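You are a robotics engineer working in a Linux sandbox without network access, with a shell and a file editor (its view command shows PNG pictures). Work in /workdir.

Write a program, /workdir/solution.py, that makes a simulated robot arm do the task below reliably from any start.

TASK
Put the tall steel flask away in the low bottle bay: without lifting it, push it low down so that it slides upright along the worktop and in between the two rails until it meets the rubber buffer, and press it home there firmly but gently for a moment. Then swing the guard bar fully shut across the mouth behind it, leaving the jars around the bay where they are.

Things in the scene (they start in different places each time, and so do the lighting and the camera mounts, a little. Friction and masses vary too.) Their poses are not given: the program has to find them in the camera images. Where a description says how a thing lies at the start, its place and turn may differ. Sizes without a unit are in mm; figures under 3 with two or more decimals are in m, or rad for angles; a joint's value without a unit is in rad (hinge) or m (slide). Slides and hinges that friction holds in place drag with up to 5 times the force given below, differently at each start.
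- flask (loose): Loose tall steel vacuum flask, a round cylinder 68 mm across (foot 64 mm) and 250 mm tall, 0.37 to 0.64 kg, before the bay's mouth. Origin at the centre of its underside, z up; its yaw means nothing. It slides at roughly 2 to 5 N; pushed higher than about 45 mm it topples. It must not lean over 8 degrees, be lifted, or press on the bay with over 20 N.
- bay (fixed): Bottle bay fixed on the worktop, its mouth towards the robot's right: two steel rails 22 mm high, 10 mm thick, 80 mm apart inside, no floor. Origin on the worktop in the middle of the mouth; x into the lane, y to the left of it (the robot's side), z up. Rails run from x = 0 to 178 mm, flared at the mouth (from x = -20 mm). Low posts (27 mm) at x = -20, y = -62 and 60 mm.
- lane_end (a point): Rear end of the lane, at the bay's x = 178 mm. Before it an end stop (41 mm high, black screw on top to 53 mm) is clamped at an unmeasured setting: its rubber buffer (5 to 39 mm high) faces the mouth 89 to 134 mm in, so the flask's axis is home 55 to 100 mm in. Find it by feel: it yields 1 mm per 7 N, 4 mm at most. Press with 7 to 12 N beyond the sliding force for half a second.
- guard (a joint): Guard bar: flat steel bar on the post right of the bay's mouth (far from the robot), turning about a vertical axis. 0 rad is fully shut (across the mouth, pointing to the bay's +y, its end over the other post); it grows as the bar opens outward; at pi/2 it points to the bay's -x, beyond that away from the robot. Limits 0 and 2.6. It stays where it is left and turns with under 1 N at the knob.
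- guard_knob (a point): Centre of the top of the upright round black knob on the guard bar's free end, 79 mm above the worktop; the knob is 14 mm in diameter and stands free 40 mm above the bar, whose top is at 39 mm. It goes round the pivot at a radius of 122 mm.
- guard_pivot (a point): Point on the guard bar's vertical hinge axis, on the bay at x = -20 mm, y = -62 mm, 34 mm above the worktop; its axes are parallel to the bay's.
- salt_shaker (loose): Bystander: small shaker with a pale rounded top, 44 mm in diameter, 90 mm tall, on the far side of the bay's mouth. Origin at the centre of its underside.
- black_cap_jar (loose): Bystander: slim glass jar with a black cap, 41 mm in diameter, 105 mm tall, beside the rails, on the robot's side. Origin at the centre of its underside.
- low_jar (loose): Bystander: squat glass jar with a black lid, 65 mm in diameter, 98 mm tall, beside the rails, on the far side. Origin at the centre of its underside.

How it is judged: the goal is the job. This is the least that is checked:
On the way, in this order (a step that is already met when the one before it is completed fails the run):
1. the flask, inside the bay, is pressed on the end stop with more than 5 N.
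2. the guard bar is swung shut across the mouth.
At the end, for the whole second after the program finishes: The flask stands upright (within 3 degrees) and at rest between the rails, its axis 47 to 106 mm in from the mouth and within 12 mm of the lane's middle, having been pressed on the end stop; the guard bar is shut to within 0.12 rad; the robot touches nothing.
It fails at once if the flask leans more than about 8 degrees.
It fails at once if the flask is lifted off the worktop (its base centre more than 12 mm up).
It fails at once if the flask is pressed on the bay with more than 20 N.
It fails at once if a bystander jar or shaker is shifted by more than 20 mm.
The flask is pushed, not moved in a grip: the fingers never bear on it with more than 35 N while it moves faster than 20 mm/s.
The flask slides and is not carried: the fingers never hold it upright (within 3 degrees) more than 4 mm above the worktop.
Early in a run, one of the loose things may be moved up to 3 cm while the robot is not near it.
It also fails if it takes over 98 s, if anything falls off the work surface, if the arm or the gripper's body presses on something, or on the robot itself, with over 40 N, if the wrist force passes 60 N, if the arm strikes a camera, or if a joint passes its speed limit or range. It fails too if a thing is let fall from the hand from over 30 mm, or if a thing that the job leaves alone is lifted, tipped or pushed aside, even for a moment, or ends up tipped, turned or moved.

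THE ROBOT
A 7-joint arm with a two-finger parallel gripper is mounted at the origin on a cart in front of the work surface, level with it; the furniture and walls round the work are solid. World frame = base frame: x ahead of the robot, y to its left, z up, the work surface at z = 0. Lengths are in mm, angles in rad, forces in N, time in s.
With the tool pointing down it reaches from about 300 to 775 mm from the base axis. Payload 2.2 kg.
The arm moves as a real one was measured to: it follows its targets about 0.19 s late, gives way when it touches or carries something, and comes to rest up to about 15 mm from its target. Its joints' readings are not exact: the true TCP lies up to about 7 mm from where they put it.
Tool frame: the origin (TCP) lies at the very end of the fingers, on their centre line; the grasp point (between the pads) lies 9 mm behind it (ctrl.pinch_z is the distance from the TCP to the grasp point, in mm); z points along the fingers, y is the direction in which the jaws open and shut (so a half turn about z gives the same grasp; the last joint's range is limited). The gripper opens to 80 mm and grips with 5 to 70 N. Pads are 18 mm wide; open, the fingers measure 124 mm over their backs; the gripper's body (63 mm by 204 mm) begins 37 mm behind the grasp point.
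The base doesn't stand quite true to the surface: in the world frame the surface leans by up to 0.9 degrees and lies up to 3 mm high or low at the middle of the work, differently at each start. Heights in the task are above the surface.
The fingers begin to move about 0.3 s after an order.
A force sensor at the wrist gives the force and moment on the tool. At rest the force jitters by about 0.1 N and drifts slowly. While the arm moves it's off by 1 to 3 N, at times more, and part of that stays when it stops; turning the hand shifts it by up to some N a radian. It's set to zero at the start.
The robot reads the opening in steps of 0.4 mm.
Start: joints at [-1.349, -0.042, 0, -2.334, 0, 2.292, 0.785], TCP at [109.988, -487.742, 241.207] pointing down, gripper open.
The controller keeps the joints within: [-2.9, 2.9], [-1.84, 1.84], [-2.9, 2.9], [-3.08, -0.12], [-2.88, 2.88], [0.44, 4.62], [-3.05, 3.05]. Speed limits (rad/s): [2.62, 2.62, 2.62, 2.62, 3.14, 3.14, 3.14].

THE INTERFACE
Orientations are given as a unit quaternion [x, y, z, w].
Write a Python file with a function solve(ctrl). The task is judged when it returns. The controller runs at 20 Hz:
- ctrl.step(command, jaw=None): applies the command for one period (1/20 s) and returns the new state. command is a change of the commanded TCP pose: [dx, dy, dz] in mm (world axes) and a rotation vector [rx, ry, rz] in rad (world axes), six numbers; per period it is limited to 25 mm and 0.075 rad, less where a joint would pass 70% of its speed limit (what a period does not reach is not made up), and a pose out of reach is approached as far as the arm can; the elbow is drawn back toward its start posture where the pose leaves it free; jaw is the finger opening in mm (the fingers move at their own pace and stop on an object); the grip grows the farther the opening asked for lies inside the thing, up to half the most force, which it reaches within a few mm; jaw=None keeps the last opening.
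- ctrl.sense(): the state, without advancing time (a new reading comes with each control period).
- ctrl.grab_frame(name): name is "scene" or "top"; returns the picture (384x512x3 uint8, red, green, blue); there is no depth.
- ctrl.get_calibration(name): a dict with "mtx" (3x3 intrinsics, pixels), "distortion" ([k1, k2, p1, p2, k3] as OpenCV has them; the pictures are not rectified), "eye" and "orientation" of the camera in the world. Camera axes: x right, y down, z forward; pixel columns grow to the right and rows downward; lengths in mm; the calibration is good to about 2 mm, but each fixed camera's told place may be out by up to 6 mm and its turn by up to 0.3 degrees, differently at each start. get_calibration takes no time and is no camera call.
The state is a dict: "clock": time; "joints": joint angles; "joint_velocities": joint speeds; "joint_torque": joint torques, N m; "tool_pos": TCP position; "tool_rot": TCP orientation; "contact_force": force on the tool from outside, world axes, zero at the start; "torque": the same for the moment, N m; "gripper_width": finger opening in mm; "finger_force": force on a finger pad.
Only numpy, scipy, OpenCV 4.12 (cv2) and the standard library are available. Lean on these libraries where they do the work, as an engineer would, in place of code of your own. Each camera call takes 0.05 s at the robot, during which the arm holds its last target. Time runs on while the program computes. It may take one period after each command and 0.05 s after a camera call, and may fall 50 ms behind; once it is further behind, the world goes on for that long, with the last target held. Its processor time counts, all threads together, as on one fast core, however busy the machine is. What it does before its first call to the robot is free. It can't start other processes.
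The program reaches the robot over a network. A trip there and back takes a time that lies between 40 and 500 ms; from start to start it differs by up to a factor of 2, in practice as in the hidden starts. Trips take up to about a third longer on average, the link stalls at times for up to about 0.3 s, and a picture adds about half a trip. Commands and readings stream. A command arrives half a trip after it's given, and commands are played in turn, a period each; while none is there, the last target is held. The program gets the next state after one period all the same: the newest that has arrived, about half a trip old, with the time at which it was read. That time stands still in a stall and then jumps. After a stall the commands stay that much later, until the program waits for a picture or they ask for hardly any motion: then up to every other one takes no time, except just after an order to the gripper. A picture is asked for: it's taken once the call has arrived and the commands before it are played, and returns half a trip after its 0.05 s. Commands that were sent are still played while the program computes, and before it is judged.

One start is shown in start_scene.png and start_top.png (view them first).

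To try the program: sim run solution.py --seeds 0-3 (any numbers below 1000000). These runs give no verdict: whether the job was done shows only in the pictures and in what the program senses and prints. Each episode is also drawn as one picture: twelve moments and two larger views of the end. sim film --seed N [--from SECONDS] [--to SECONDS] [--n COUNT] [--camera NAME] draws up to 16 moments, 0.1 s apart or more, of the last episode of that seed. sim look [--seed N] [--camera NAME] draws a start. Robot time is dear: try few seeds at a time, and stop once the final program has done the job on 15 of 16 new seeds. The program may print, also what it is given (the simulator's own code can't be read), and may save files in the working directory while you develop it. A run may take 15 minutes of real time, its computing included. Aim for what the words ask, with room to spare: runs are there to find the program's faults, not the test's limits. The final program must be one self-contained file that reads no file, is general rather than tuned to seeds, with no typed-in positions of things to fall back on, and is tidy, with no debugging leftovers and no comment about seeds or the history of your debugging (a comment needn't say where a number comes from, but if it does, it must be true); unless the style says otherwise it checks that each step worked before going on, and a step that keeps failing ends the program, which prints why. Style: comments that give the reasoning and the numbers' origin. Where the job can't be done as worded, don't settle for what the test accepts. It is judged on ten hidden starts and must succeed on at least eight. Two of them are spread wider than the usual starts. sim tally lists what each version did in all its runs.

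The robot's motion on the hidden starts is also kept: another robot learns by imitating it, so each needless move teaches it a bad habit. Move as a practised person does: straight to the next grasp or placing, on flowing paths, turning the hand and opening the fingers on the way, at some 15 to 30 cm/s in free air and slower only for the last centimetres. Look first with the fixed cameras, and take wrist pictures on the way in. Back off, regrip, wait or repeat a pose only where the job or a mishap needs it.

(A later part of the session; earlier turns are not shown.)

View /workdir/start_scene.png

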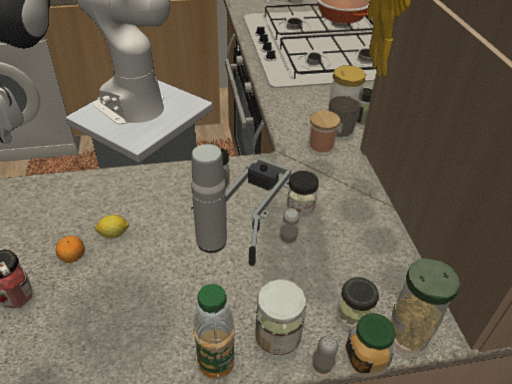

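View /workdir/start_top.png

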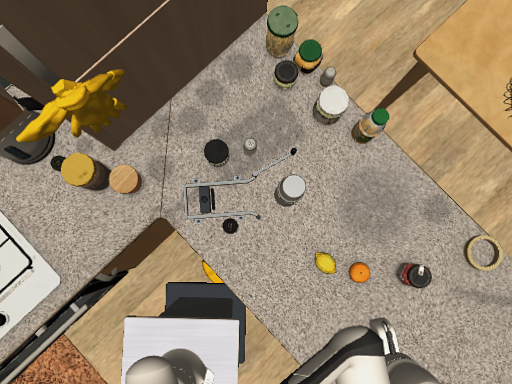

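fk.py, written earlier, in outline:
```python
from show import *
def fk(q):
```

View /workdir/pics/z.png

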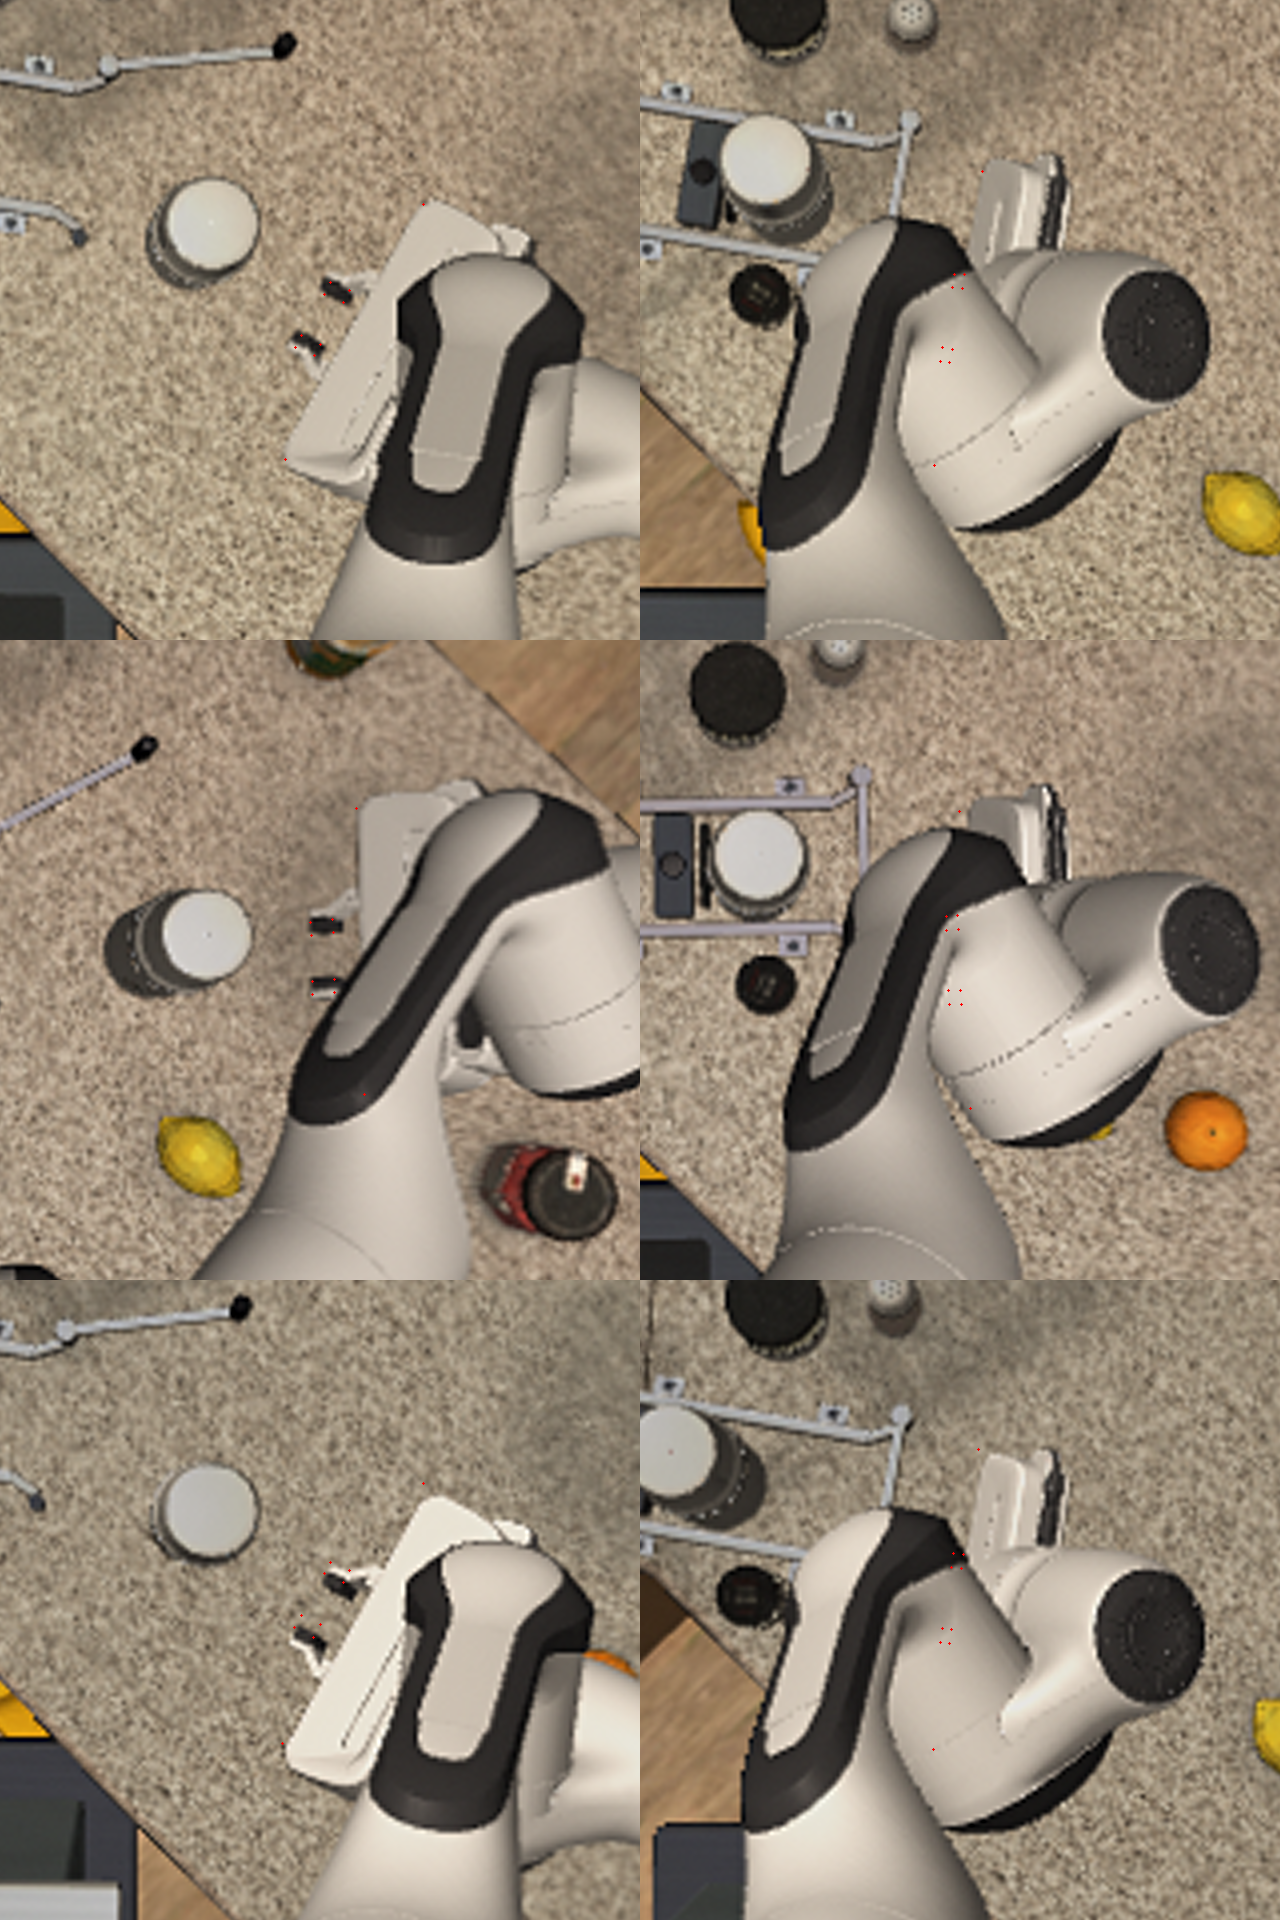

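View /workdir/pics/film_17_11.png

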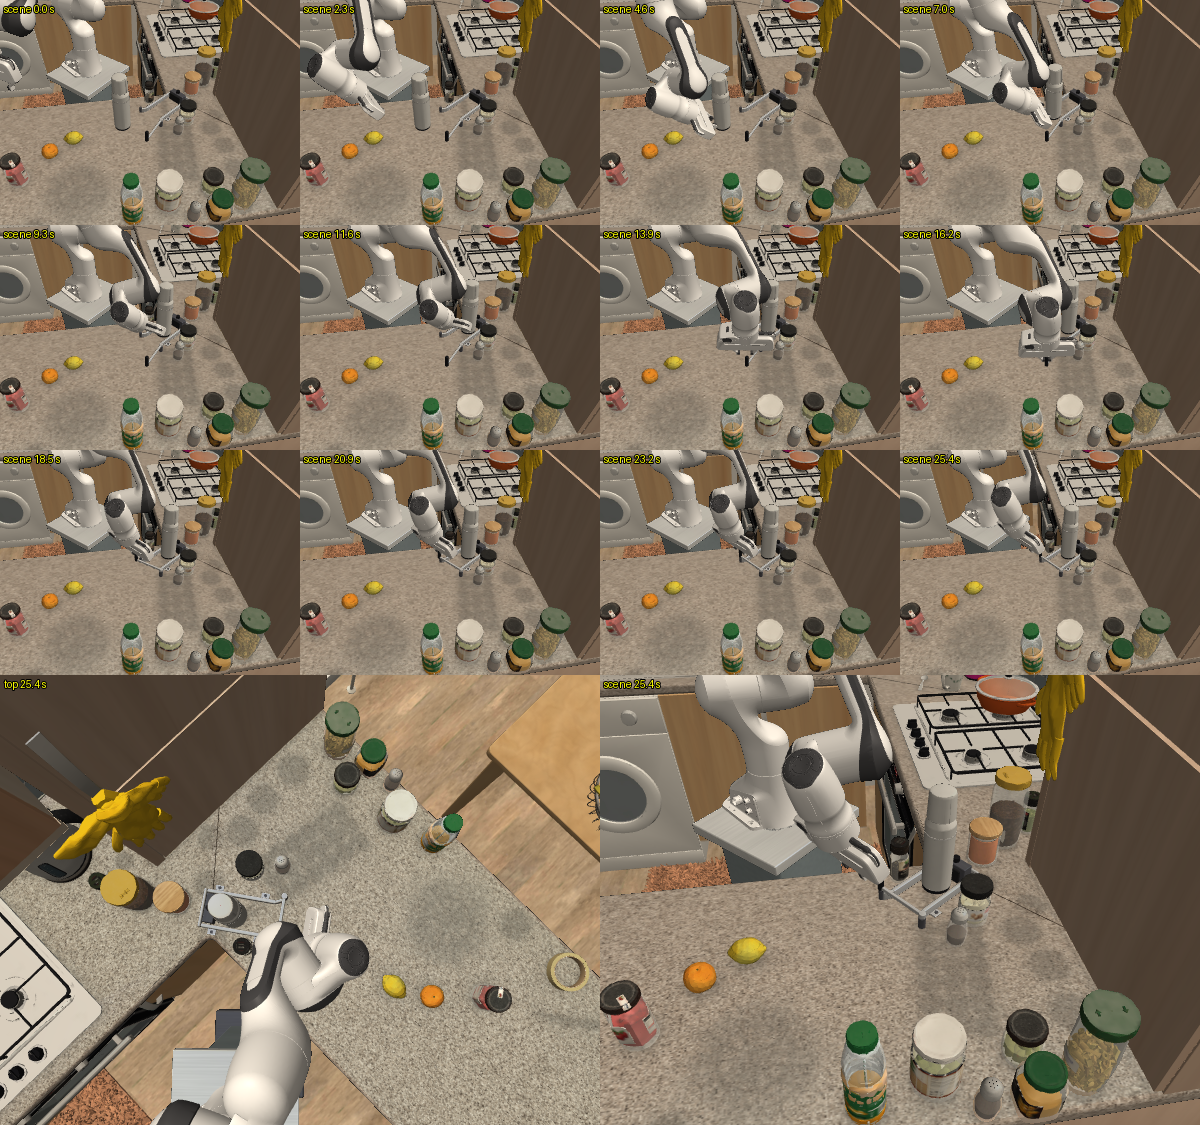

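```bash
cd /workdir; sim tally; cat > ident.py <<'E'
from fk import *
def jac(q):
    T=fk(q);p=tr(T[6],np.array([0,0,219.2]));return np.array([np.r_[np.cross(t[:3,2],p-t[:3,3]),t[:3,2]] for t in T]).T
np.set_printoptions(precision=2)
Wt=np.repeat([1,200],3)
for k in map(int,sys.argv[1:]):
    L=load(k);st=L['steps'];n0=L['shots'][1][3];n1=L['press'][0][1]+75
    cp=np.array([p+t[:3] for p,q,t,j,s in st]);cr=Rot.concatenate([Rot.from_rotvec(t[3:])*Rot.from_quat(q) for p,q,t,j,s in st])
    best=[]
    idx=[i for i in range(14,min(n1,len(st))) if st[i][-1]['clock']>st[i-1][-1]['clock'] and not n0-1<i<n0+12]
    Js={i:jac(st[i][-1]['joints']) for i in idx}
    for lag in(6,7,8,9,10):
        A=[];b=[]
        for i in idx:
            s=st[i][-1];J=Js[i];v=s['joint_velocities']
            if s['finger_force']>1.2: continue
            e=np.r_[cp[i-lag]-s['tool_pos'],(cr[i-lag]*Rot.from_quat(s['tool_rot']).inv()).as_rotvec()]
            A.append(Wt[:,None]*np.c_[J*np.tanh(v/.004),J*v,J]);b.append(Wt*e)
        A=np.vstack(A);b=np.concatenate(b);x=np.linalg.lstsq(np.vstack([A,np.eye(21)*100]),np.r_[b,np.zeros(21)],rcond=None)[0]
        best.append((np.std(A@x-b),lag,x,np.std(b)))
    r,lag,x,r0=min(best,key=lambda t:t[0]);print(k,'lag',lag,'rms',round(r0,2),'->',round(r,2));print(x.reshape(3,7)*1000)
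E
OMP_NUM_THREADS=1 python3 ident.py -1 -2 -3
```

```text
version 1, grab.py: 1 runs, on seeds 0; peak wrist force 0 N, highest fall 0 mm, largest shift of a thing to be left alone 0 mm
version 2, grab.py: 11 runs, on seeds 1-11; peak wrist force 0 N, highest fall 0 mm, largest shift of a thing to be left alone 0 mm
version 3, exp1.py: 1 runs, on seeds 0; peak wrist force 1 N, highest fall 0 mm, largest shift of a thing to be left alone 0 mm
version 4, dev.py: 1 runs, on seeds 1; peak wrist force 7 N, highest fall 0 mm, largest shift of a thing to be left alone 0 mm
version 5, dev.py: 3 runs, on seeds 0,3,11; peak wrist force 12 N, highest fall 0 mm, largest shift of a thing to be left alone 2 mm
The program as it stands hasn't run.
-1 lag 7 rms 5.59 -> 2.45
[[ 5.38  7.05  6.35  7.73 15.04 16.17 15.47]
 [38.31 47.91  5.98 51.09 51.39 50.07 36.29]
 [-7.85  4.83  9.37  6.00 -5.67 -0.09  1.73]]
-2 lag 8 rms 6.27 -> 4.78
[[  3.71   6.75   2.69   4.95  14.89  14.80  18.73]
 [ -7.13   5.56 -30.50  36.95  -5.67 -14.95 -14.80]
 [-29.15  -1.76  34.17  -7.23 -18.83   4.97   7.52]]
-3 lag 8 rms 6.81 -> 2.73
[[ 4.14  7.31  5.77  8.60 14.49 14.70 22.28]
 [57.22 62.94 18.65 62.87 68.24 74.16 40.17]
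 [-6.67  4.54  8.58  7.78 -6.56 -0.50  1.67]]
```

```bash
cd /workdir; cat > ident2.py <<'E'
from fk import *
def jac(q):
    T=fk(q);p=tr(T[6],np.array([0,0,219.2]));return p,Rot.from_matrix(T[6][:3,:3])*Rot.from_euler('z',-np.pi/4),np.array([np.r_[np.cross(t[:3,2],p-t[:3,3]),t[:3,2]] for t in T]).T
np.set_printoptions(precision=3)
for k in(-1,-2):
    L=load(k);st=L['steps'];Q=np.array([s[-1]['joints'] for s in st])
    print((jac(Q[0])[1]*Rot.from_quat(st[0][-1]['tool_rot']).inv()).magnitude())
    for g in(0,.01,.02,.03,.05,.1,.2):
        q=Q[0].copy();M=[]
        for p,r,t,j,s in st[:300]:
            P,R,J=jac(q);Ji=np.linalg.pinv(J);q=q+Ji@np.r_[p+t[:3]-P,(Rot.from_rotvec(t[3:])*Rot.from_quat(r)*R.inv()).as_rotvec()]+g*(np.eye(7)-Ji@J)@(Q[0]-q);M.append(q)
        M=np.array(M);print(g,np.sqrt(((M[:-9]-Q[9:300])**2).mean(0)))
E
OMP_NUM_THREADS=1 python3 ident2.py
```

```text
1.156706577087671e-06
0 [0.086 0.022 0.093 0.016 0.070 0.020 0.042]
0.01 [0.095 0.023 0.102 0.016 0.073 0.023 0.045]
0.02 [0.093 0.023 0.101 0.016 0.071 0.024 0.044]
0.03 [0.092 0.023 0.099 0.016 0.068 0.024 0.042]
0.05 [0.089 0.023 0.096 0.016 0.065 0.025 0.040]
0.1 [0.087 0.023 0.094 0.016 0.062 0.025 0.039]
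0.2 [0.085 0.022 0.092 0.016 0.061 0.025 0.038]
1.156706577297867e-06
0 [0.081 0.026 0.107 0.041 0.095 0.022 0.040]
0.01 [0.052 0.023 0.069 0.040 0.063 0.021 0.024]
0.02 [0.044 0.023 0.059 0.040 0.055 0.021 0.020]
0.03 [0.041 0.022 0.054 0.040 0.051 0.021 0.018]
0.05 [0.037 0.022 0.050 0.040 0.047 0.021 0.017]
0.1 [0.035 0.022 0.048 0.040 0.045 0.021 0.016]
0.2 [0.035 0.022 0.047 0.040 0.044 0.022 0.017]
```

```bash
cd /workdir; cat >> ident2.py <<'E'
for k in(-1,-2):
    L=load(k);st=L['steps'];Q=np.array([s[-1]['joints'] for s in st]);q=Q[0].copy()
    for i,(p,r,t,j,s) in enumerate(st[:360]):
        P,R,J=jac(q);Ji=np.linalg.pinv(J);q=q+Ji@np.r_[p+t[:3]-P,(Rot.from_rotvec(t[3:])*Rot.from_quat(r)*R.inv()).as_rotvec()]+.1*(np.eye(7)-Ji@J)@(Q[0]-q)
        if i%15==0: print(i,q,Q[i+9])
E
OMP_NUM_THREADS=1 python3 ident2.py | tail -48
```

```text
0 [-1.347 -0.043  0.003 -2.341  0.000  2.296  0.791] [-1.347 -0.042  0.003 -2.342 -0.000  2.292  0.787]
15 [-1.237  0.021  0.117 -2.398  0.125  2.280  1.086] [-1.212  0.025  0.116 -2.410  0.149  2.277  1.114]
30 [-1.188  0.369  0.231 -2.272  0.683  2.119  1.420] [-1.160  0.363  0.209 -2.298  0.676  2.138  1.398]
45 [-1.179  0.443  0.267 -2.267  0.719  2.194  1.410] [-1.153  0.428  0.239 -2.284  0.716  2.187  1.409]
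60 [-1.144  0.528  0.341 -2.284  0.795  2.331  1.392] [-1.116  0.520  0.310 -2.279  0.787  2.302  1.405]
75 [-1.083  0.535  0.385 -2.296  0.818  2.380  1.457] [-1.060  0.523  0.355 -2.290  0.809  2.346  1.456]
90 [-0.980  0.556  0.420 -2.282  0.812  2.408  1.600] [-0.956  0.533  0.389 -2.290  0.811  2.375  1.596]
105 [-0.914  0.559  0.437 -2.283  0.800  2.406  1.700] [-0.889  0.543  0.403 -2.284  0.811  2.376  1.683]
120 [-0.903  0.510  0.473 -2.361  0.824  2.430  1.647] [-0.870  0.524  0.432 -2.336  0.832  2.397  1.642]
135 [-0.887  0.496  0.479 -2.371  0.712  2.408  1.514] [-0.843  0.513  0.432 -2.348  0.742  2.397  1.503]
150 [-0.880  0.502  0.488 -2.358  0.607  2.364  1.380] [-0.820  0.507  0.432 -2.352  0.653  2.373  1.358]
165 [-0.865  0.539  0.496 -2.308  0.513  2.311  1.266] [-0.781  0.507  0.420 -2.323  0.584  2.319  1.243]
180 [-0.843  0.538  0.519 -2.324  0.540  2.341  1.279] [-0.738  0.507  0.418 -2.323  0.596  2.319  1.243]
195 [-0.826  0.539  0.537 -2.334  0.560  2.364  1.291] [-0.721  0.505  0.405 -2.323  0.621  2.319  1.243]
210 [-0.822  0.539  0.541 -2.336  0.564  2.369  1.293] [-0.701  0.501  0.389 -2.321  0.635  2.319  1.243]
225 [-0.870  0.478  0.512 -2.324  0.532  2.273  1.279] [-0.696  0.461  0.342 -2.307  0.627  2.245  1.225]
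240 [-0.805  0.481  0.372 -1.972  0.170  2.094  1.341] [-0.661  0.436  0.208 -1.988  0.222  2.109  1.266]
255 [-0.664  0.623  0.240 -1.871 -0.088  2.304  1.329] [-0.553  0.599  0.119 -1.890  0.027  2.296  1.266]
270 [-0.651  0.623  0.227 -1.869 -0.091  2.330  1.298] [-0.534  0.600  0.102 -1.884  0.027  2.320  1.237]
285 [-0.645  0.635  0.220 -1.870 -0.099  2.357  1.280] [-0.521  0.611  0.088 -1.884  0.027  2.344  1.215]
300 [-0.642  0.639  0.217 -1.872 -0.097  2.364  1.278] [-0.511  0.614  0.080 -1.884  0.027  2.349  1.212]
315 [-0.724  0.490  0.232 -2.144  0.045  2.458  1.404] [-0.539  0.501  0.059 -2.093  0.181  2.430  1.335]
330 [-0.781  0.316  0.367 -2.486  0.358  2.632  1.591] [-0.552  0.309  0.135 -2.452  0.471  2.588  1.511]
345 [-0.779  0.294  0.431 -2.541  0.482  2.681  1.645] [-0.552  0.281  0.191 -2.512  0.578  2.630  1.563]
0 [-1.346 -0.038  0.003 -2.334  0.000  2.294  0.792] [-1.346 -0.039  0.004 -2.336 -0.000  2.292  0.788]
15 [-1.216  0.230  0.105 -2.092  0.008  2.204  1.063] [-1.195  0.223  0.106 -2.106  0.005  2.202  1.084]
30 [-1.052  1.027  0.160 -1.029  0.214  1.447  1.446] [-1.049  0.992  0.169 -1.227  0.195  1.503  1.445]
45 [-1.027  1.159  0.181 -0.883  0.240  1.408  1.499] [-1.033  1.132  0.184 -0.938  0.210  1.440  1.488]
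60 [-1.019  1.049  0.192 -1.208  0.270  1.612  1.472] [-1.023  1.082  0.207 -1.167  0.235  1.598  1.488]
75 [-0.997  0.934  0.206 -1.428  0.302  1.735  1.497] [-1.006  0.960  0.221 -1.396  0.270  1.723  1.502]
90 [-0.956  0.826  0.232 -1.648  0.353  1.872  1.570] [-0.963  0.849  0.243 -1.619  0.324  1.855  1.577]
105 [-0.937  0.751  0.251 -1.798  0.393  1.958  1.622] [-0.942  0.772  0.253 -1.771  0.364  1.940  1.624]
120 [-0.967  0.670  0.270 -1.942  0.387  2.012  1.510] [-0.952  0.691  0.256 -1.914  0.370  1.995  1.516]
135 [-0.980  0.671  0.305 -1.968  0.340  2.025  1.292] [-0.952  0.688  0.277 -1.946  0.353  2.012  1.304]
150 [-0.967  0.646  0.319 -2.021  0.358  2.059  1.287] [-0.945  0.663  0.291 -1.997  0.354  2.041  1.294]
165 [-0.957  0.627  0.334 -2.065  0.377  2.090  1.292] [-0.936  0.643  0.292 -2.029  0.372  2.079  1.294]
180 [-0.954  0.620  0.340 -2.079  0.383  2.101  1.294] [-0.929  0.636  0.287 -2.037  0.383  2.091  1.294]
195 [-0.964  0.645  0.322 -2.021  0.361  2.060  1.291] [-0.921  0.633  0.272 -2.035  0.387  2.084  1.283]
210 [-0.930  0.689  0.300 -1.683  0.261  1.821  1.336] [-0.887  0.646  0.253 -1.701  0.265  1.857  1.288]
225 [-0.701  0.863  0.199 -1.387 -0.151  2.086  0.974] [-0.676  0.846  0.161 -1.419 -0.090  2.079  0.981]
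240 [-0.679  0.897  0.170 -1.365 -0.142  2.109  0.947] [-0.645  0.876  0.119 -1.387 -0.090  2.095  0.941]
255 [-0.673  0.903  0.167 -1.364 -0.147  2.132  0.929] [-0.620  0.880  0.090 -1.386 -0.075  2.117  0.914]
270 [-0.674  0.908  0.168 -1.364 -0.142  2.141  0.926] [-0.606  0.883  0.072 -1.386 -0.051  2.124  0.900]
285 [-0.719  0.848  0.154 -1.469 -0.100  2.160  1.000] [-0.614  0.846  0.029 -1.452  0.030  2.127  0.969]
300 [-0.840  0.596  0.170 -1.931  0.049  2.306  1.245] [-0.688  0.614  0.008 -1.883  0.188  2.276  1.193]
315 [-0.877  0.452  0.241 -2.208  0.212  2.425  1.425] [-0.691  0.459  0.041 -2.173  0.324  2.389  1.355]
330 [-0.882  0.436  0.259 -2.239  0.233  2.439  1.449] [-0.708  0.443  0.069 -2.204  0.335  2.404  1.380]
345 [-0.879  0.428  0.267 -2.255  0.238  2.449  1.456] [-0.717  0.433  0.088 -2.224  0.335  2.415  1.390]
```

```bash
cd /workdir; python3 - <<'E'
s=open('ident2.py').read().split("for k in(-1,-2)")[0]
s+='''
for k in(-1,-2,-3):
    L=load(k);st=L['steps'];Q=np.array([s[-1]['joints'] for s in st])
    for w in([0,0,1,0,0,0,0],[0,1,1,1,0,0,0],[0,1,1,1,1,1,0]):
      for g in(.005,.01,.02,.04):
        q=Q[0].copy();M=[]
        for p,r,t,j,s in st[:340]:
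            P,R,J=jac(q);Ji=np.linalg.pinv(J);q=q+Ji@np.r_[p+t[:3]-P,(Rot.from_rotvec(t[3:])*Rot.from_quat(r)*R.inv()).as_rotvec()]+g*(np.eye(7)-Ji@J)@((Q[0]-q)*w);M.append(q)
        M=np.array(M);print(k,w,g,np.sqrt(((M[:-9]-Q[9:340])**2).mean(0))[[0,2,4]])
'''
open('ident2.py','w').write(s)
E
OMP_NUM_THREADS=1 python3 ident2.py
```

```text
-1 [0, 0, 1, 0, 0, 0, 0] 0.005 [0.042 0.038 0.037]
-1 [0, 0, 1, 0, 0, 0, 0] 0.01 [0.081 0.071 0.053]
-1 [0, 0, 1, 0, 0, 0, 0] 0.02 [0.165 0.155 0.100]
-1 [0, 0, 1, 0, 0, 0, 0] 0.04 [0.241 0.229 0.136]
-1 [0, 1, 1, 1, 0, 0, 0] 0.005 [0.044 0.037 0.035]
-1 [0, 1, 1, 1, 0, 0, 0] 0.01 [0.103 0.093 0.065]
-1 [0, 1, 1, 1, 0, 0, 0] 0.02 [0.187 0.176 0.110]
-1 [0, 1, 1, 1, 0, 0, 0] 0.04 [0.252 0.239 0.140]
-1 [0, 1, 1, 1, 1, 1, 0] 0.005 [0.074 0.079 0.059]
-1 [0, 1, 1, 1, 1, 1, 0] 0.01 [0.048 0.053 0.040]
-1 [0, 1, 1, 1, 1, 1, 0] 0.02 [0.017 0.022 0.020]
-1 [0, 1, 1, 1, 1, 1, 0] 0.04 [0.021 0.015 0.020]
-2 [0, 0, 1, 0, 0, 0, 0] 0.005 [0.050 0.060 0.054]
-2 [0, 0, 1, 0, 0, 0, 0] 0.01 [0.044 0.044 0.046]
-2 [0, 0, 1, 0, 0, 0, 0] 0.02 [0.092 0.094 0.078]
-2 [0, 0, 1, 0, 0, 0, 0] 0.04 [0.139 0.147 0.113]
-2 [0, 1, 1, 1, 0, 0, 0] 0.005 [0.038 0.044 0.045]
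-2 [0, 1, 1, 1, 0, 0, 0] 0.01 [0.058 0.057 0.054]
-2 [0, 1, 1, 1, 0, 0, 0] 0.02 [0.105 0.109 0.088]
-2 [0, 1, 1, 1, 0, 0, 0] 0.04 [0.138 0.146 0.113]
-2 [0, 1, 1, 1, 1, 1, 0] 0.005 [0.063 0.077 0.062]
-2 [0, 1, 1, 1, 1, 1, 0] 0.01 [0.034 0.044 0.037]
-2 [0, 1, 1, 1, 1, 1, 0] 0.02 [0.011 0.014 0.017]
-2 [0, 1, 1, 1, 1, 1, 0] 0.04 [0.020 0.021 0.024]
-3 [0, 0, 1, 0, 0, 0, 0] 0.005 [0.050 0.045 0.041]
-3 [0, 0, 1, 0, 0, 0, 0] 0.01 [0.096 0.086 0.068]
-3 [0, 0, 1, 0, 0, 0, 0] 0.02 [0.169 0.161 0.116]
-3 [0, 0, 1, 0, 0, 0, 0] 0.04 [0.231 0.226 0.155]
-3 [0, 1, 1, 1, 0, 0, 0] 0.005 [0.061 0.052 0.046]
-3 [0, 1, 1, 1, 0, 0, 0] 0.01 [0.118 0.108 0.082]
-3 [0, 1, 1, 1, 0, 0, 0] 0.02 [0.185 0.178 0.127]
-3 [0, 1, 1, 1, 0, 0, 0] 0.04 [0.236 0.230 0.156]
-3 [0, 1, 1, 1, 1, 1, 0] 0.005 [0.051 0.063 0.052]
-3 [0, 1, 1, 1, 1, 1, 0] 0.01 [0.029 0.040 0.035]
-3 [0, 1, 1, 1, 1, 1, 0] 0.02 [0.010 0.016 0.020]
-3 [0, 1, 1, 1, 1, 1, 0] 0.04 [0.023 0.019 0.021]
```

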